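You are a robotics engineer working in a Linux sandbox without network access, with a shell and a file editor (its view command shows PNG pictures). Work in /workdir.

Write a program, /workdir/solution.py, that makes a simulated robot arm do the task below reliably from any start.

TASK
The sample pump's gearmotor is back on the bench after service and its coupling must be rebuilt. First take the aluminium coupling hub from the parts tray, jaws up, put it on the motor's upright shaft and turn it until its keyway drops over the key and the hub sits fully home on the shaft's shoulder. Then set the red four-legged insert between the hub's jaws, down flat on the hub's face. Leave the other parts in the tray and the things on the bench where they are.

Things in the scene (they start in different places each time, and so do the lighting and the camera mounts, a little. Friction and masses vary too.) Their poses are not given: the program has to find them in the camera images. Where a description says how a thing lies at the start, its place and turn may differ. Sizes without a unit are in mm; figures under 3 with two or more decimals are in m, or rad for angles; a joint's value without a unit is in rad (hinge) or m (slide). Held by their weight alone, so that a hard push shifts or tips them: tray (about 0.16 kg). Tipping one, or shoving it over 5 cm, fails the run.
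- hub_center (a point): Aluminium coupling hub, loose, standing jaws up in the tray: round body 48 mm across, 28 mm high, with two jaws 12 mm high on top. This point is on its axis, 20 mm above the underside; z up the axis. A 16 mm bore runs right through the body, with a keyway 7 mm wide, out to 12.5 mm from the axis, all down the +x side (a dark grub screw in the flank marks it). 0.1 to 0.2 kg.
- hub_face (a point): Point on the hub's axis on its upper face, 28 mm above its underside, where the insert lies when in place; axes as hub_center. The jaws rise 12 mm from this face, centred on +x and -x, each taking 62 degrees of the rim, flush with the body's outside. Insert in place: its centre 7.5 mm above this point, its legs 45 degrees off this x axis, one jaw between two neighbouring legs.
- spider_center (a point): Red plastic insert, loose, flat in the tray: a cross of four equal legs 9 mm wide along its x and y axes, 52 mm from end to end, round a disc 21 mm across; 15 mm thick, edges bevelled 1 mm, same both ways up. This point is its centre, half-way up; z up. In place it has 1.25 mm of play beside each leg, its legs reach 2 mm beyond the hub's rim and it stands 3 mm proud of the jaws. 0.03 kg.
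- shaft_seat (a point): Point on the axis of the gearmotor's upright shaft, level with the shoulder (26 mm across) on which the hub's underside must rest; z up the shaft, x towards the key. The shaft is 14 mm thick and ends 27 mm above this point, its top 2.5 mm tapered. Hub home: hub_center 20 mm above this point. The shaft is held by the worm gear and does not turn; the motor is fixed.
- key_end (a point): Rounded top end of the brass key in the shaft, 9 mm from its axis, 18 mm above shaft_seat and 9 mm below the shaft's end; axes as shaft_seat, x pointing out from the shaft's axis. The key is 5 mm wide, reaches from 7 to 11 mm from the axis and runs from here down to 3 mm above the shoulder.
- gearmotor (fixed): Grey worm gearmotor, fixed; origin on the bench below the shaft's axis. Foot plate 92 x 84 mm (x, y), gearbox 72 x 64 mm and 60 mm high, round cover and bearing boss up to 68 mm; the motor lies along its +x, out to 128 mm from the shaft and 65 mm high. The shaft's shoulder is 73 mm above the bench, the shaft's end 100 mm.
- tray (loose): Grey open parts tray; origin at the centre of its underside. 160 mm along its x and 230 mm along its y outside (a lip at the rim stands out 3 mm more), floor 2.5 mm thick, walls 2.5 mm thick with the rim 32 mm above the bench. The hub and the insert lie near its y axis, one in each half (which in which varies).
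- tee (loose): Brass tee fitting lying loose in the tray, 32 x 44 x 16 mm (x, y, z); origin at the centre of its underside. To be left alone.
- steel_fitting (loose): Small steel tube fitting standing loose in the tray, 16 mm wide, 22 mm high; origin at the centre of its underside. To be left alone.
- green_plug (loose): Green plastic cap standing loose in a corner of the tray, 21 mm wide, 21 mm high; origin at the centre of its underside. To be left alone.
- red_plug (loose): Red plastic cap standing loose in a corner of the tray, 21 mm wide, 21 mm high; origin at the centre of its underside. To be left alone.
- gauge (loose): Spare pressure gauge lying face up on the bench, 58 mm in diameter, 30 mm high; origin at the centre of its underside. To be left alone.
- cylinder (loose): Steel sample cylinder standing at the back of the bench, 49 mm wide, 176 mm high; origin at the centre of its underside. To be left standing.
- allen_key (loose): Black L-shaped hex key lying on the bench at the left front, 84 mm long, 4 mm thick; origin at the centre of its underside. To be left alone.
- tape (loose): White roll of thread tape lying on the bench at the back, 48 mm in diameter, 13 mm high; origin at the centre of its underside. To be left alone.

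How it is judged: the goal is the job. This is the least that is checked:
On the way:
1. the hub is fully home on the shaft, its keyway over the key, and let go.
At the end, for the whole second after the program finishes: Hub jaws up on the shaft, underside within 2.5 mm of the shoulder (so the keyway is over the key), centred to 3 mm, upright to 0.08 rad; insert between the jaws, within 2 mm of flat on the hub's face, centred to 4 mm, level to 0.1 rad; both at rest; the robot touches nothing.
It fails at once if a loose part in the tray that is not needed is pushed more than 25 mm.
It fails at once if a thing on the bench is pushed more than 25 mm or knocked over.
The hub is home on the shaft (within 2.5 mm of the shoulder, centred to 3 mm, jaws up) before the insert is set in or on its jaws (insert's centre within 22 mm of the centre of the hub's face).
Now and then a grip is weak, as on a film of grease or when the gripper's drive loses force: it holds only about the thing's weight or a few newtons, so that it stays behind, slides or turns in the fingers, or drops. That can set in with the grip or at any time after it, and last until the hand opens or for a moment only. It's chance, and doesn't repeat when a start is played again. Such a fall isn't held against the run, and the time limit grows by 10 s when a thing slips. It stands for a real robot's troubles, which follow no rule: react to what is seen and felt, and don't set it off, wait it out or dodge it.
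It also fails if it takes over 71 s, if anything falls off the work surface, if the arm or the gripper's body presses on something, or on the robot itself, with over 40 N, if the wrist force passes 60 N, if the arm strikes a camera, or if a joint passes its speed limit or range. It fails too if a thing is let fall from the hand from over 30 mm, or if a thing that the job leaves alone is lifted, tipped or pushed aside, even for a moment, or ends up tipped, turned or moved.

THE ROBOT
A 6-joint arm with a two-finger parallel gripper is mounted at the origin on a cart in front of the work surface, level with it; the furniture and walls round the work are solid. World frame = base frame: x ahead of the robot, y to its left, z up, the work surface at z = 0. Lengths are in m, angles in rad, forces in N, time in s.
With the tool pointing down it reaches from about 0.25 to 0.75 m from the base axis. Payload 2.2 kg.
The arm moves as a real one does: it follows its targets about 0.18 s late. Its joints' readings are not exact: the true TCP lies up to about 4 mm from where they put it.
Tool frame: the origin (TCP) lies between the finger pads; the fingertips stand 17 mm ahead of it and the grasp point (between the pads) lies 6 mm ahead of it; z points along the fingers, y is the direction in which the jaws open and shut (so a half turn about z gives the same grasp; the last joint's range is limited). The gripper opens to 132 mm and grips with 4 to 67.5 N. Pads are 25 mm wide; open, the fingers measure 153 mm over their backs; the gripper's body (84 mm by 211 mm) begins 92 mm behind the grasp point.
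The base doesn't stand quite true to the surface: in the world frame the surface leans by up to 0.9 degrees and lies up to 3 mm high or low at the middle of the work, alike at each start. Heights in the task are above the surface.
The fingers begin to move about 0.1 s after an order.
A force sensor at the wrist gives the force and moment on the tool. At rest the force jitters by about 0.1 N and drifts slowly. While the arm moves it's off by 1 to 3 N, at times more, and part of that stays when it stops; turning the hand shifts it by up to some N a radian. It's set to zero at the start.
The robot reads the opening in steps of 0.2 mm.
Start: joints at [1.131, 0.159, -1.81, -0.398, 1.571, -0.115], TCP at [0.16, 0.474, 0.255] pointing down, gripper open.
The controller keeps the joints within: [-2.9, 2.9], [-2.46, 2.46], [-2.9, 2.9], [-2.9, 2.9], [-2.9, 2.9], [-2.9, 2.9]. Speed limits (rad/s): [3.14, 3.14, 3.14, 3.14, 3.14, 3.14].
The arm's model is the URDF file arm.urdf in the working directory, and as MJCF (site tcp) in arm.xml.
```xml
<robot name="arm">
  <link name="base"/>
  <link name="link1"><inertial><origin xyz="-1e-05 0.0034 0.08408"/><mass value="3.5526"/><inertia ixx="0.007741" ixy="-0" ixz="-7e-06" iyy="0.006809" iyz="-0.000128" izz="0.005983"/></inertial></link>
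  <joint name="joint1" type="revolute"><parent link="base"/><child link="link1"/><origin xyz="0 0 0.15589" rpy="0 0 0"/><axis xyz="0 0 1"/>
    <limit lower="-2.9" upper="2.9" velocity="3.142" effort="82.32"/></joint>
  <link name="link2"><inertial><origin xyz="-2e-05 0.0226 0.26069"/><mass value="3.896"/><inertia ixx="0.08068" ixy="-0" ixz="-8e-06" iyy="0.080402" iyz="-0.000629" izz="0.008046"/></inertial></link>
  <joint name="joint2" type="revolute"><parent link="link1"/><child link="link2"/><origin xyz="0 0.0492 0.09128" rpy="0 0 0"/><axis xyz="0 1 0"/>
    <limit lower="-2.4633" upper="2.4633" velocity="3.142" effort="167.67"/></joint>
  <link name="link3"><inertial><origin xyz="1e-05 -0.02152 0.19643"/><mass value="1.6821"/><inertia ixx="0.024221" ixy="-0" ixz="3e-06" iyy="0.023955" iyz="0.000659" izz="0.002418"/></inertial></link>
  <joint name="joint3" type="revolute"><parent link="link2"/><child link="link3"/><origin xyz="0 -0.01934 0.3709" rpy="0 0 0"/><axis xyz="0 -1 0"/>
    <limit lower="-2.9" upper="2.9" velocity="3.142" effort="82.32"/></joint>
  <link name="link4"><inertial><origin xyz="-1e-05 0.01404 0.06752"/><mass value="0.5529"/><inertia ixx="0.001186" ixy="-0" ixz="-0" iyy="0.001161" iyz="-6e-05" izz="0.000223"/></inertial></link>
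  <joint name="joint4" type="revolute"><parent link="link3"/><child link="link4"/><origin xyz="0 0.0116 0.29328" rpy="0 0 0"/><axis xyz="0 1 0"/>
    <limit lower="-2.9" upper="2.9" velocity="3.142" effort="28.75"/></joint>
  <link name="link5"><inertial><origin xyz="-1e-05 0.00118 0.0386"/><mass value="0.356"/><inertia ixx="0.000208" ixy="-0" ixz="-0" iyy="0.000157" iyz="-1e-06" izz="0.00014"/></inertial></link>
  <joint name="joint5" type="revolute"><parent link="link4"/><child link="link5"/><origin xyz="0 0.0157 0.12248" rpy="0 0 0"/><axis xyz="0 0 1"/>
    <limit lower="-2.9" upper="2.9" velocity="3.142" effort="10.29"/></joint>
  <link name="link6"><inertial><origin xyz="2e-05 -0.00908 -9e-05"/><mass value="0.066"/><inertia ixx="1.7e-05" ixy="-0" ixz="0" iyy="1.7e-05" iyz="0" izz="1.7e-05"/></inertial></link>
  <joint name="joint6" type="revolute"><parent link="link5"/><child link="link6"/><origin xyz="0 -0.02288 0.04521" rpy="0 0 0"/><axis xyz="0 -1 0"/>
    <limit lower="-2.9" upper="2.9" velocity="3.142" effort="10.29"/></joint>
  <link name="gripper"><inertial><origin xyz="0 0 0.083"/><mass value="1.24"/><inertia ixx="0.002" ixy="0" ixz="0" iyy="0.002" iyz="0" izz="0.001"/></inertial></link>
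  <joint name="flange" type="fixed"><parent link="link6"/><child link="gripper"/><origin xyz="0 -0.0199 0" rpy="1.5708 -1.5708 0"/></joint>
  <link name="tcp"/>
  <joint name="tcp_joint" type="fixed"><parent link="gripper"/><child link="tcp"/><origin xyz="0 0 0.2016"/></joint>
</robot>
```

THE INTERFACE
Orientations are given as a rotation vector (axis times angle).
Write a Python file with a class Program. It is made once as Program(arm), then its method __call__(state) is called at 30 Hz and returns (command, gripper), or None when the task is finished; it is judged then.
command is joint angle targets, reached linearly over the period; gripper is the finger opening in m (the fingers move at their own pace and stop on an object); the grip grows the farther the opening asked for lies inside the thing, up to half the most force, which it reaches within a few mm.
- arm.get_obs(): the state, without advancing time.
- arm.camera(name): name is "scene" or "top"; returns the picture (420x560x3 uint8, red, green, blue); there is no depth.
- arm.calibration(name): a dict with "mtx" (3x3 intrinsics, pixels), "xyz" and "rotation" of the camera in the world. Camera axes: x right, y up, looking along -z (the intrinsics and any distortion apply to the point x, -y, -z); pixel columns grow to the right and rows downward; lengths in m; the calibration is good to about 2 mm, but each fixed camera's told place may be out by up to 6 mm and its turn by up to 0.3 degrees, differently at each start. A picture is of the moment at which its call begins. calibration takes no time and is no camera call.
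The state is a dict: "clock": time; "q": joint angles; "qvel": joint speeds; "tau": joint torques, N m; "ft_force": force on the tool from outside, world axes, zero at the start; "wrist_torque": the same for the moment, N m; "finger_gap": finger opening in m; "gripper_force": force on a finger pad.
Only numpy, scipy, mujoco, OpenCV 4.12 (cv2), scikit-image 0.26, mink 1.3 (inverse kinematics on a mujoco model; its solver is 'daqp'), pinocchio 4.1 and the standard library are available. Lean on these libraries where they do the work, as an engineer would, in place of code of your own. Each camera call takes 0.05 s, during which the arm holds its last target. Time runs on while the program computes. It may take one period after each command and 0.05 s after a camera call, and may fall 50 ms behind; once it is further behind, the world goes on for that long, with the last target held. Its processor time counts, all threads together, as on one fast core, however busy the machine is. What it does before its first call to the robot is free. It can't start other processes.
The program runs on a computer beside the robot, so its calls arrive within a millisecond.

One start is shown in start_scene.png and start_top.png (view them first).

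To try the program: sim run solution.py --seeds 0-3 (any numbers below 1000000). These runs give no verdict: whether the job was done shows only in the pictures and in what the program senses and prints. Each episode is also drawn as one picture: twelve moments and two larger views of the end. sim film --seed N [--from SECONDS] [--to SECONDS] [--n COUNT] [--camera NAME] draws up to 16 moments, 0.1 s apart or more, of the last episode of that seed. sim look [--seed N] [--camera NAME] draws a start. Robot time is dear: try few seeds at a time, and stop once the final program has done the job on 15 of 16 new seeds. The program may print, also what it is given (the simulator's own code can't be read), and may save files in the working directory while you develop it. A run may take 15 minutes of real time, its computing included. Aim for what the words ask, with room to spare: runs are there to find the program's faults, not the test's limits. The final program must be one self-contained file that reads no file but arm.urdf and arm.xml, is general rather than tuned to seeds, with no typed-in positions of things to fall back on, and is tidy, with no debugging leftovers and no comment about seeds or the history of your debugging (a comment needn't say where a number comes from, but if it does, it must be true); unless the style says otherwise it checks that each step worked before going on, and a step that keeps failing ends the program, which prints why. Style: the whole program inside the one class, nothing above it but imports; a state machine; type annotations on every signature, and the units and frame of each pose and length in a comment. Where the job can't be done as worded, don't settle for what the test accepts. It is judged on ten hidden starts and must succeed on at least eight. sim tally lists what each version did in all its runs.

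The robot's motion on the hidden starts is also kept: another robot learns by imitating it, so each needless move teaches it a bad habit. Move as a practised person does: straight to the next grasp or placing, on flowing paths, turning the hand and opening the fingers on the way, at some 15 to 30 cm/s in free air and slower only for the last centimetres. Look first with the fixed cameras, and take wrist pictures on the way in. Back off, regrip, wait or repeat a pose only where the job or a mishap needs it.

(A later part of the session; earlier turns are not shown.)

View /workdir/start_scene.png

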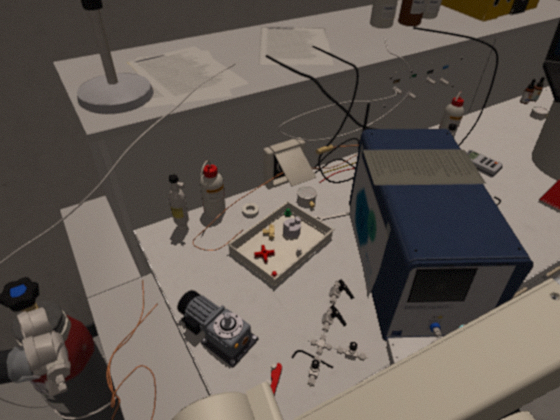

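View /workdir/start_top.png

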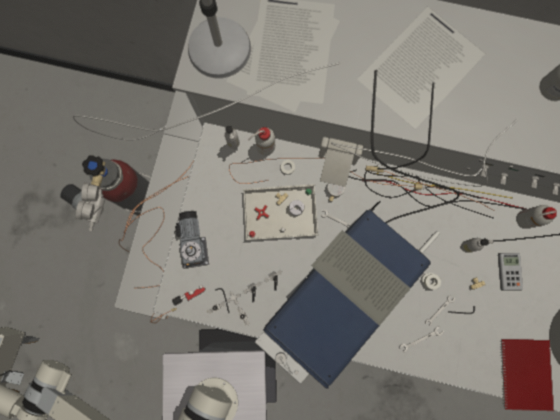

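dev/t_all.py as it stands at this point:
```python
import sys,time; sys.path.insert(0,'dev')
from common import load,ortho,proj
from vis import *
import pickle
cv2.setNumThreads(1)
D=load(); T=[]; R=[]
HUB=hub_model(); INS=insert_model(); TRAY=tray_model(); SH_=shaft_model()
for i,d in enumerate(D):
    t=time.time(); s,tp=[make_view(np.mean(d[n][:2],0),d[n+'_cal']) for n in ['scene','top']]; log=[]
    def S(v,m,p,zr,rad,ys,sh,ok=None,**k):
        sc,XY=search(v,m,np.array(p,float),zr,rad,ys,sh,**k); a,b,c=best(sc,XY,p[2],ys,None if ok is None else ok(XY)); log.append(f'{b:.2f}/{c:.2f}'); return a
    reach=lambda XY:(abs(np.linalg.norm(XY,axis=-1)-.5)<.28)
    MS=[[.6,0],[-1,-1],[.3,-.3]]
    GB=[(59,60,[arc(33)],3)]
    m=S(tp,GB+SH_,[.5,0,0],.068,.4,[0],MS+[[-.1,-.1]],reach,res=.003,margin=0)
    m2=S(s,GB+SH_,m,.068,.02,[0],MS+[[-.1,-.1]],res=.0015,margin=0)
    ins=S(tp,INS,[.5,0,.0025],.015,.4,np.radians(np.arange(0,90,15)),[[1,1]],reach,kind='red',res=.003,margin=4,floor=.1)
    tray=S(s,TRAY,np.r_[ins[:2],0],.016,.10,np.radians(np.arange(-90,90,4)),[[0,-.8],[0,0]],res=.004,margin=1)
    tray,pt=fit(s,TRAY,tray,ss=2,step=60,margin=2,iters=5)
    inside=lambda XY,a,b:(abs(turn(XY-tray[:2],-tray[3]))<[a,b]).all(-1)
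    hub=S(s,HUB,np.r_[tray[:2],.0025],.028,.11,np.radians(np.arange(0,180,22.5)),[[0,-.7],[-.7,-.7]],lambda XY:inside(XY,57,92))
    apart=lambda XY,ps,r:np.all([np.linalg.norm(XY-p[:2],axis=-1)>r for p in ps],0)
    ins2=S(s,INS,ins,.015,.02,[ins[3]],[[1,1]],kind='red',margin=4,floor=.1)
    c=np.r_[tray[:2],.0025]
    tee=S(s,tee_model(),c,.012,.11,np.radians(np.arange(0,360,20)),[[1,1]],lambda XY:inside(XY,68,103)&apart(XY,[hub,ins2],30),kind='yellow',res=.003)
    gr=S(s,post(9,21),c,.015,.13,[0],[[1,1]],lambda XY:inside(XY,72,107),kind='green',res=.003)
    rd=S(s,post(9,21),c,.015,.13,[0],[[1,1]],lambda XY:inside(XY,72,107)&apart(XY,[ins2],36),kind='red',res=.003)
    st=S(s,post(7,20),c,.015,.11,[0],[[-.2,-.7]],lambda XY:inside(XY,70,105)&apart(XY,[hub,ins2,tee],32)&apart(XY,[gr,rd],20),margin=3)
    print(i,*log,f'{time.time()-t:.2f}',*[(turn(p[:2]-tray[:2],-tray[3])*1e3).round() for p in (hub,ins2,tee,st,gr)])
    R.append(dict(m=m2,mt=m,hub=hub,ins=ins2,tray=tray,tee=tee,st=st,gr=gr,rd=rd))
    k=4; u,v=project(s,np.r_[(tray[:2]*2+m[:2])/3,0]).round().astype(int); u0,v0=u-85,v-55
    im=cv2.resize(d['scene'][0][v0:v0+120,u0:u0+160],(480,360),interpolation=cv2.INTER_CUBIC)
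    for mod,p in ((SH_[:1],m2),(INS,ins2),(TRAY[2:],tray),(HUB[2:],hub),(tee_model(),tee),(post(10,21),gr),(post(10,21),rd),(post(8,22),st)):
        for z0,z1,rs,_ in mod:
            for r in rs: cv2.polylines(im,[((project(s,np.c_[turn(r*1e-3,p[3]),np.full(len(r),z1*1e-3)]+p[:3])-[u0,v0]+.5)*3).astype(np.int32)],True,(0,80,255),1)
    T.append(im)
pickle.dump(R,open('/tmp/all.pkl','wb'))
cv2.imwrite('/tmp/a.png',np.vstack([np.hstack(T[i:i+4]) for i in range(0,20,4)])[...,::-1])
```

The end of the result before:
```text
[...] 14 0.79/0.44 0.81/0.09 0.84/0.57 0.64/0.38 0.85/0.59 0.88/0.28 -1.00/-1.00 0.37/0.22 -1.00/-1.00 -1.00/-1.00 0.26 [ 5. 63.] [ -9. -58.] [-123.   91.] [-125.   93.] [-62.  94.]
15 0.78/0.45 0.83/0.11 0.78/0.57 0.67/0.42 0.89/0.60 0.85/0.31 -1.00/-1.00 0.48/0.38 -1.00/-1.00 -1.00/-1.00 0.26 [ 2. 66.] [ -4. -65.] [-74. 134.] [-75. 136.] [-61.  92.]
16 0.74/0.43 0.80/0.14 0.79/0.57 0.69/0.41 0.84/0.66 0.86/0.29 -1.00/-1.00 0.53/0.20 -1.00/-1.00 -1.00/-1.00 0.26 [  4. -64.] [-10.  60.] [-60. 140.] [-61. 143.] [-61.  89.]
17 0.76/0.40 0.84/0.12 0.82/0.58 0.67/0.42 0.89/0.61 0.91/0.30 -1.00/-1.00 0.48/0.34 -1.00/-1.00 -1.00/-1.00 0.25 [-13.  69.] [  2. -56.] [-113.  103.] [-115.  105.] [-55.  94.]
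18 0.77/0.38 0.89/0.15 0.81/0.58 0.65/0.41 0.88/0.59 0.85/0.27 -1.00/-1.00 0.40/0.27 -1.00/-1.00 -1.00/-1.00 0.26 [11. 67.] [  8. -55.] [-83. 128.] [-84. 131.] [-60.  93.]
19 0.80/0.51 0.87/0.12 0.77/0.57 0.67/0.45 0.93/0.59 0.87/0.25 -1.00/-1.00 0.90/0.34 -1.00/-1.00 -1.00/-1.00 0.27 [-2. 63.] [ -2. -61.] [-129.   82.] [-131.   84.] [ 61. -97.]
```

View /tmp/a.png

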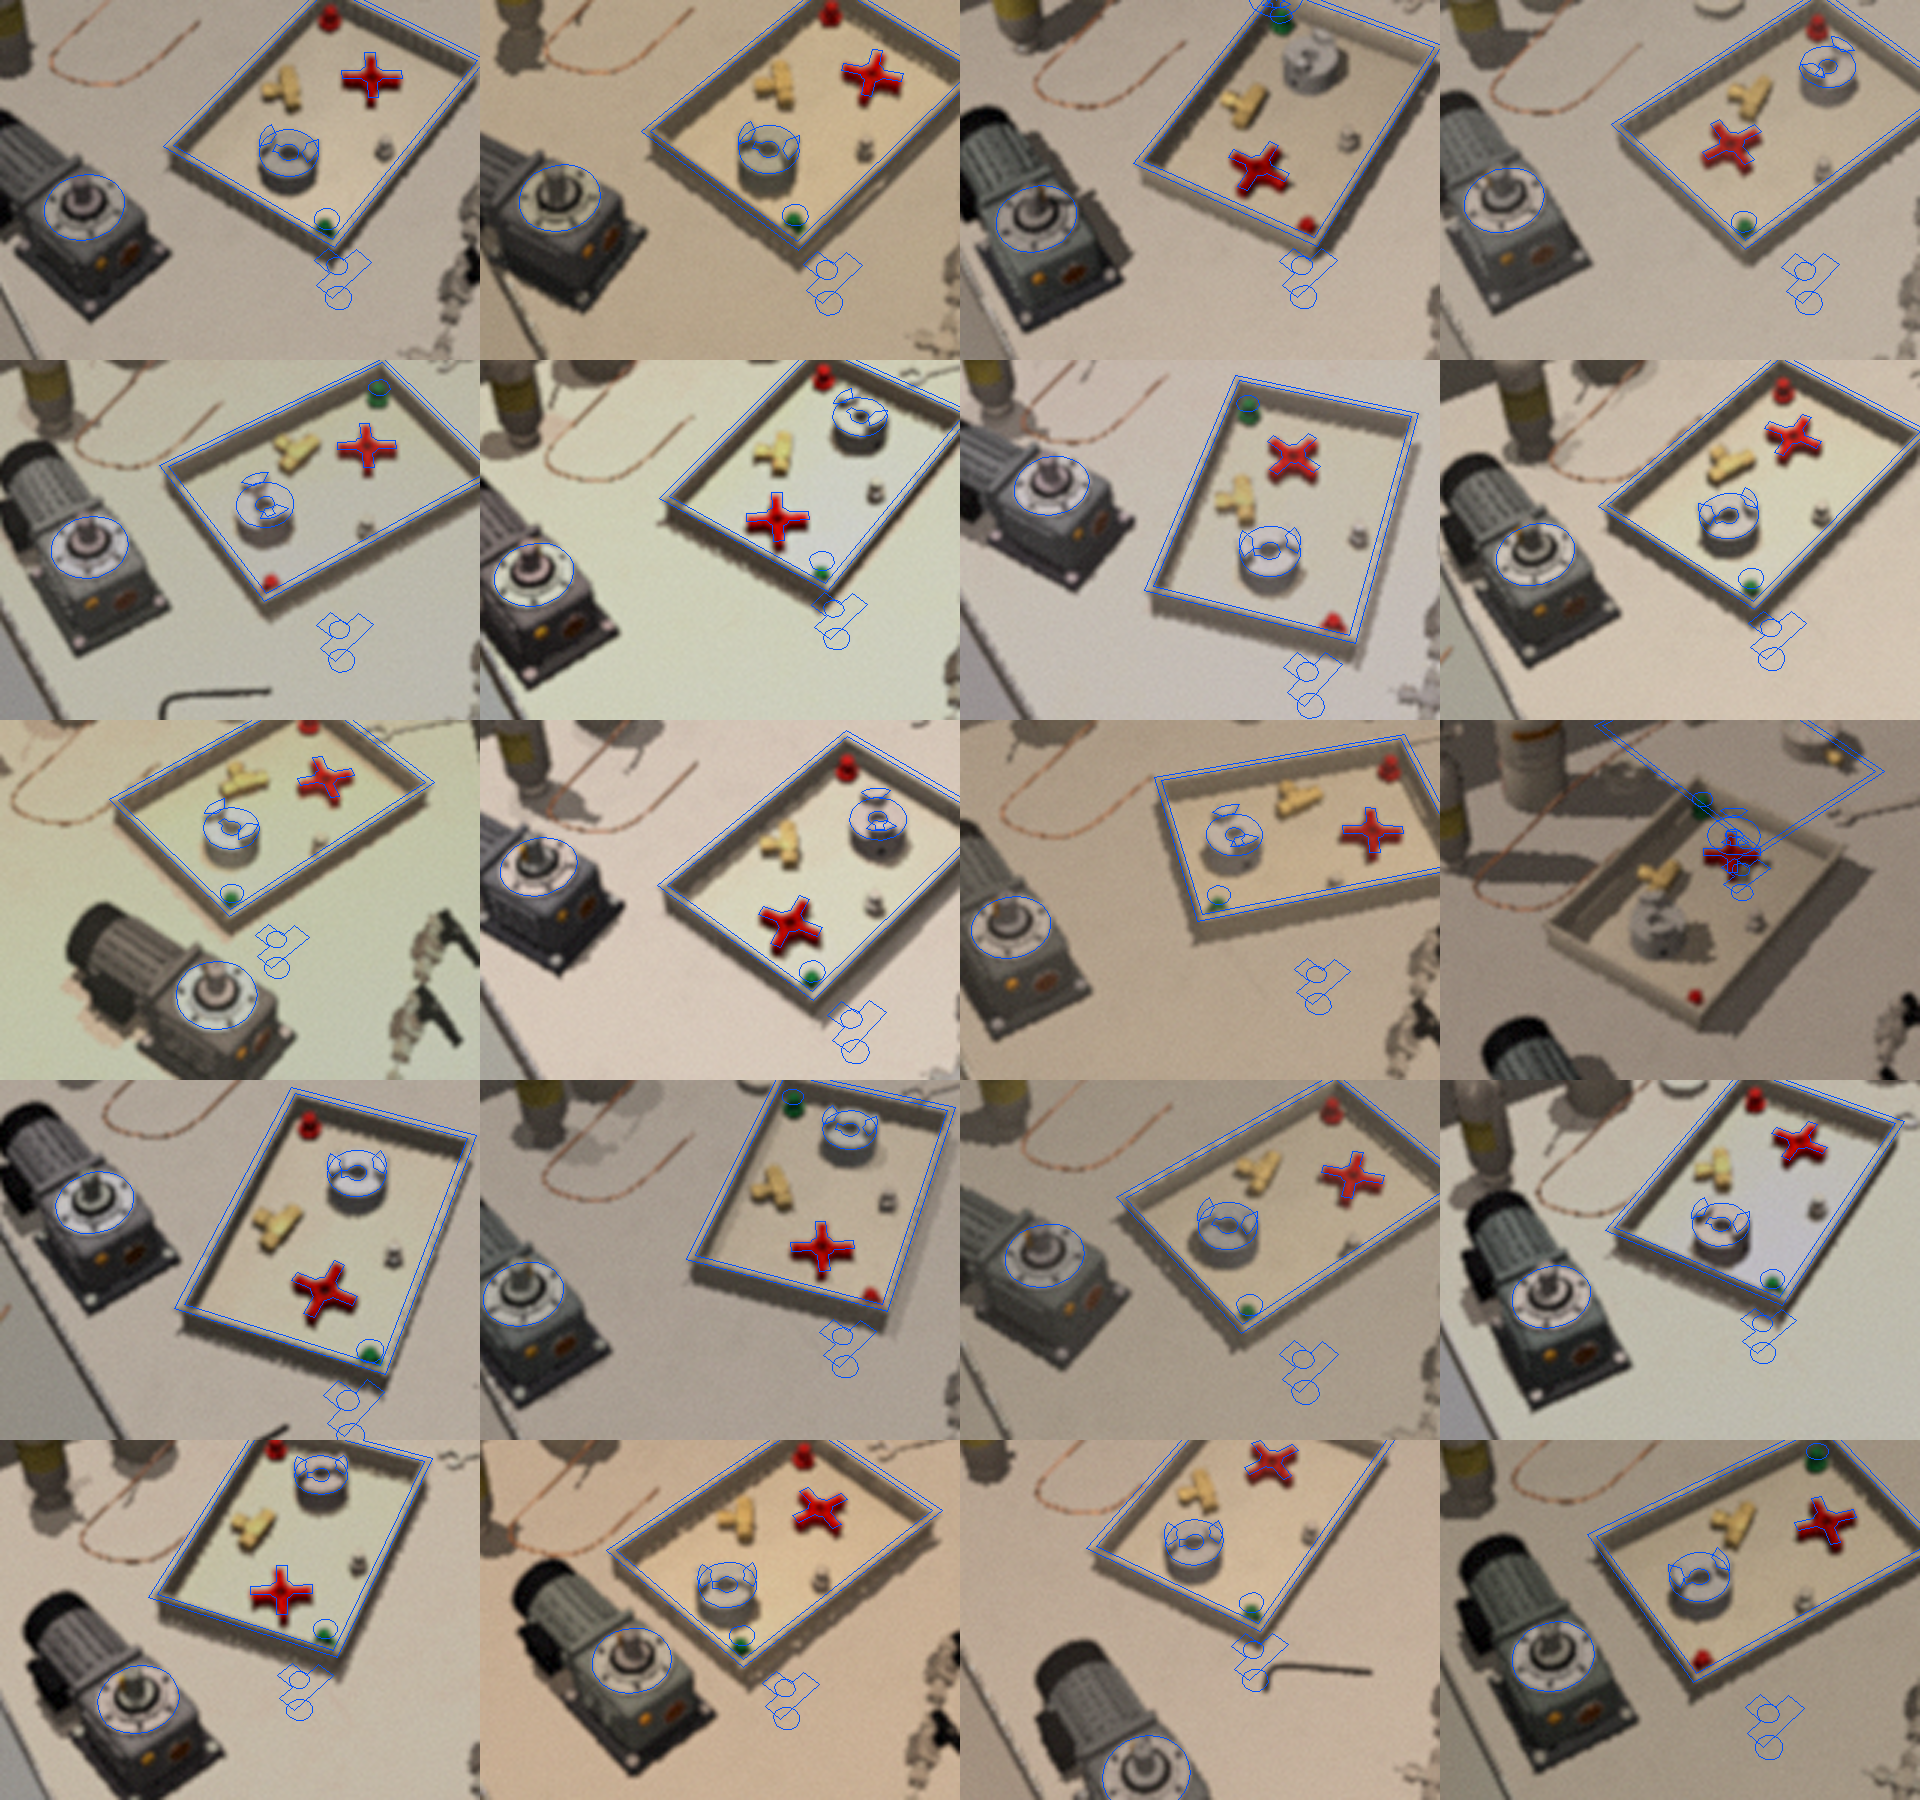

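```bash
cd /workdir; cat >> dev/vis.py <<'E'
HUB=hub_model(); INS=insert_model(); TRAY=tray_model(); SHAFT=shaft_model()
def survey(s,tp,log):
    def S(v,m,p,zr,rad,ys,sh,ok=None,**k):
        sc,XY=search(v,m,np.array(p,float),zr,rad,ys,sh,**k)
        if ok is not None: sc=sc+np.array([ok(XY,y) for y in ys])
        a,b,c=best(sc,XY,p[2],ys); log.append(f'{b:.2f}/{c:.2f}'); return a
    reach=lambda XY,y:-9.*(abs(np.linalg.norm(XY,axis=-1)-.5)>.28)
    MS=[[.6,0],[-1,-1],[.3,-.3],[-.1,-.1]]; GB=[(59,60,[arc(33)],3)]
    mt=S(tp,GB+SHAFT,[.5,0,0],.068,.4,[0],MS,reach,res=.003,margin=0)
    m=S(s,GB+SHAFT,mt,.068,.02,[0],MS,res=.0015,margin=0)
    mt,_=fit(tp,SHAFT,mt,(0,1),margin=2); m,_=fit(s,SHAFT,m,(0,1),margin=2)
    it=S(tp,INS,[.5,0,.0025],.015,.4,np.radians(np.arange(0,90,15)),[[1,1]],reach,kind='red',res=.003,margin=4,floor=.1)
    ins=S(s,INS,it,.015,.02,[it[3]],[[1,1]],kind='red',margin=4,floor=.1)
    it,_=fit(tp,INS,it); ins,_=fit(s,INS,ins); off=ins-it
    dist=lambda XY,p:np.linalg.norm(XY-p[:2],axis=-1)
    ring=lambda XY,y:-9.*((dist(XY,it)<.045)|(dist(XY,it)>.21))
    gr=S(tp,post(10,21),it,.02,.21,[0],[[1,1]],ring,kind='green',res=.003)+off
    rd=S(tp,post(10,21),it,.02,.21,[0],[[1,1]],lambda XY,y:ring(XY,y)-9.*(abs(dist(XY,gr-off)-.19)>.07),kind='red',res=.003,margin=4)+off
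    def lay(XY,y):
        e=sum((np.linalg.norm(abs(turn(p[:2]-XY,-y))-[.062,.096],axis=-1)/.02)**2 for p in (gr,rd))
        return -.2*np.minimum(e,4)-9.*(abs(abs(turn(ins[:2]-XY,-y))-[0,.06])>.035).any(-1)
    tray=S(s,TRAY,np.r_[ins[:2],0],.016,.10,np.radians(np.arange(-90,90,4)),[[0,-.8],[0,0]],lay,res=.004,margin=1)
    tray,pt=fit(s,TRAY,tray,ss=2,step=60,margin=2,iters=5)
    loc=lambda XY:turn(XY-tray[:2],-tray[3]); inside=lambda XY,a,b:(abs(loc(XY))<[a,b]).all(-1)
    side=-np.sign(loc(ins[:2])[1])
    hub=S(s,HUB,np.r_[tray[:2],.0025],.028,.11,np.radians(np.arange(0,180,22.5)),[[0,-.7],[-.7,-.7]],lambda XY,y:-9.*(abs(loc(XY)-[0,.06*side])>.032).any(-1))
    apart=lambda XY,ps,r:np.all([dist(XY,p)>r for p in ps],0)
    c=np.r_[tray[:2],.0025]
    tee=S(s,tee_model(),c,.012,.11,np.radians(np.arange(0,360,20)),[[1,1]],lambda XY,y:-9.*~(inside(XY,.068,.103)&apart(XY,[hub,ins],.030)),kind='yellow',res=.003)
    st=S(s,post(7,20),c,.015,.11,[0],[[-.2,-.7]],lambda XY,y:-9.*~(inside(XY,.066,.1)&apart(XY,[hub,ins,tee],.036)&apart(XY,[gr,rd],.024)),margin=3)
    hub,_=fit(s,HUB,hub); P=Patch(s,HUB,hub)
    if P.solve(P.basis(hub+[0,0,0,np.pi]))[-1]<P.solve(P.basis(hub))[-1]: hub=hub+[0,0,0,np.pi]
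    hub,_=fit(s,HUB,hub); ht,_=fit(tp,HUB,hub-off*[1,1,0,0])
    return dict(m=m,mt=mt,hub=hub,ht=ht,ins=ins,it=it,tray=tray,tee=tee,st=st,gr=gr,rd=rd)
E
python - <<'E'
s=open('/workdir/dev/t_all.py').read()
a=s.index('    def S('); b=s.index('    k=4;')
s=s[:a]+'''    r=survey(s,tp,log); R.append(r); globals().update(r); m2=m; ins2=ins
    print(i,*log,f'{time.time()-t:.2f}',*[(turn(p[:2]-tray[:2],-tray[3])*1e3).round() for p in (hub,ins2,tee,st,gr,rd)],np.degrees([ins[3]-it[3],hub[3]-ht[3]]).round(1))
'''+s[b:]
s=s.replace('u0,v0=u-85,v-55','u0,v0=u-75,v-70')
open('/workdir/dev/t_all.py','w').write(s)
E
OMP_NUM_THREADS=1 python dev/t_all.py
```

View /tmp/a.png

```text
0 0.77/0.48 0.88/0.12 0.80/0.55 0.86/0.29 0.86/0.00 0.90/0.06 0.65/0.06 0.89/0.48 0.81/0.51 0.93/0.26 0.46 [-2. 63.] [ -7. -55.] [51. -2.] [-55.   1.] [-61. 100.] [ 66. -97.] [ 0.7 -2.1]
1 0.81/0.39 0.84/0.07 0.82/0.56 0.88/0.29 0.84/0.11 0.91/0.08 0.67/0.14 0.94/0.46 0.81/0.52 0.91/0.29 0.46 [-4. 64.] [-12. -61.] [48. -1.] [-54.   2.] [-61.  97.] [ 65. -96.] [-0.3  0.1]
2 0.63/0.39 0.74/0.34 0.83/0.59 0.85/0.24 0.88/0.00 0.87/0.10 0.48/0.13 0.60/0.42 0.83/0.58 0.84/0.35 0.47 [ 14. -55.] [-2. 64.] [49.  9.] [-52.  -3.] [ 66. -93.] [-64.  98.] [-0.5 -4.6]
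3 0.77/0.37 0.86/0.18 0.84/0.57 0.86/0.23 0.85/0.00 0.89/0.01 0.65/0.20 0.87/0.26 0.82/0.52 0.75/0.09 0.46 [ 10. -58.] [10. 52.] [45.  3.] [-54.  11.] [-60. 103.] [ 64. -95.] [ 0.  -3.1]
4 0.74/0.47 0.86/0.18 0.77/0.56 0.84/0.28 0.94/0.02 0.87/0.03 0.74/0.20 0.92/0.41 0.82/0.59 0.77/0.48 0.43 [-2. 67.] [ 13. -50.] [52.  3.] [-53.  -0.] [ 62. -97.] [-62.  98.] [0.3 0.2]
5 0.79/0.50 0.84/0.16 0.80/0.58 0.86/0.29 0.92/0.00 0.88/0.04 0.66/0.09 0.88/0.41 0.82/0.51 0.91/0.52 0.44 [ -4. -60.] [-2. 70.] [46.  6.] [-51.  -7.] [-65. 100.] [ 59. -96.] [-0.1 -0.4]
6 0.76/0.44 0.85/0.08 0.72/0.58 0.85/0.28 0.93/0.00 0.83/0.07 0.65/0.13 0.89/0.47 0.83/0.59 0.91/0.21 0.40 [ 2. 54.] [ 11. -53.] [47.  1.] [-60.   8.] [ 64. -97.] [-62.  96.] [ 0.1 -1.9]
7 0.76/0.45 0.83/0.21 0.79/0.57 0.83/0.26 0.88/0.00 0.86/0.07 0.72/0.13 0.92/0.45 0.80/0.61 0.86/0.15 0.46 [-7. 59.] [ 14. -52.] [45.  2.] [-56.   1.] [-64.  99.] [ 61. -95.] [-0.8  1.6]
8 0.79/0.39 0.86/0.13 0.79/0.58 0.84/0.26 0.91/0.00 0.87/0.05 0.73/0.20 0.90/0.36 0.82/0.64 0.57/0.36 0.46 [-9. 55.] [ -8. -56.] [45. -2.] [-54.  -5.] [-62.  99.] [ 59. -98.] [ 0.2 -2.2]
9 0.73/0.38 0.80/0.20 0.81/0.58 0.85/0.21 0.88/0.00 0.90/0.58 0.66/0.18 0.92/0.41 0.84/0.52 0.90/0.54 0.44 [ -5. -54.] [-16.  68.] [51. 10.] [-52.   7.] [-64. 100.] [ 65. -96.] [0.6 4.8]
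10 0.81/0.38 0.84/0.14 0.82/0.57 0.89/0.29 0.82/0.00 0.90/0.04 0.65/0.15 0.91/0.42 0.84/0.60 0.63/0.57 0.42 [ 2. 65.] [-11. -54.] [50. -2.] [43. 66.] [-64.  96.] [ 63. -98.] [-0.9 -5.7]
11 0.61/0.46 0.73/0.24 0.87/0.58 0.92/0.31 0.88/0.00 0.86/0.02 0.34/-0.02 0.67/0.52 0.76/0.62 0.78/0.48 0.48 [ 5. 55.] [  3. -59.] [43.  1.] [-56.  -8.] [ 64. -97.] [-63.  99.] [1.2 2.3]
12 0.74/0.39 0.85/0.07 0.80/0.56 0.86/0.21 0.87/0.00 0.88/0.68 0.69/0.23 0.91/0.42 0.80/0.57 0.91/0.15 0.48 [ -2. -51.] [-13.  56.] [51.  6.] [-52.   5.] [-63. 101.] [ 59. -97.] [-0.2 -0.8]
13 0.76/0.40 0.87/0.18 0.79/0.57 0.88/0.30 0.89/0.00 0.87/0.00 0.64/0.29 0.85/0.37 0.82/0.56 0.89/0.29 0.42 [  0. -67.] [-13.  60.] [49.  7.] [-51. -10.] [ 62. -96.] [-65.  97.] [-0.3  2.4]
14 0.79/0.44 0.81/0.09 0.84/0.57 0.88/0.28 0.84/0.00 0.90/0.02 0.61/0.07 0.85/0.46 0.82/0.55 0.57/0.11 0.48 [ 5. 64.] [ -9. -57.] [52. -2.] [-55. -10.] [-68.  98.] [ 60. -98.] [-0.9  0.5]
15 0.78/0.45 0.83/0.11 0.78/0.57 0.85/0.31 0.88/0.00 0.84/0.07 0.64/0.16 0.89/0.51 0.80/0.51 0.95/0.67 0.48 [ 2. 69.] [ -5. -62.] [50.  1.] [-52.  -1.] [-62.  98.] [ 60. -97.] [-0.3 -0.2]
16 0.74/0.43 0.80/0.14 0.79/0.57 0.86/0.29 0.89/0.00 0.91/0.05 0.67/0.10 0.84/0.32 0.83/0.57 0.91/0.26 0.46 [  5. -65.] [-11.  65.] [47.  4.] [-57.   8.] [-64.  96.] [ 65. -99.] [-0.5  0.6]
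17 0.76/0.40 0.84/0.12 0.82/0.58 0.91/0.30 0.77/0.00 0.90/0.03 0.64/0.13 0.89/0.49 0.85/0.52 0.89/0.22 0.46 [-12.  71.] [  1. -55.] [48.  2.] [-52.  -0.] [-57.  99.] [ 60. -94.] [1.  1.6]
18 0.77/0.38 0.89/0.15 0.81/0.58 0.85/0.27 0.83/0.00 0.88/0.10 0.63/0.09 0.88/0.43 0.81/0.53 0.81/0.09 0.47 [12. 69.] [  6. -54.] [48.  8.] [-60.  -1.] [-61.  99.] [ 65. -94.] [-0.4 -4. ]
19 0.80/0.51 0.87/0.12 0.77/0.57 0.87/0.25 0.86/0.00 0.86/0.04 0.65/0.16 0.92/0.42 0.83/0.55 0.78/0.16 0.48 [-3. 61.] [ -3. -61.] [45.  4.] [-53.  -1.] [ 64. -99.] [-62.  98.] [ 0.4 -1.1]
```

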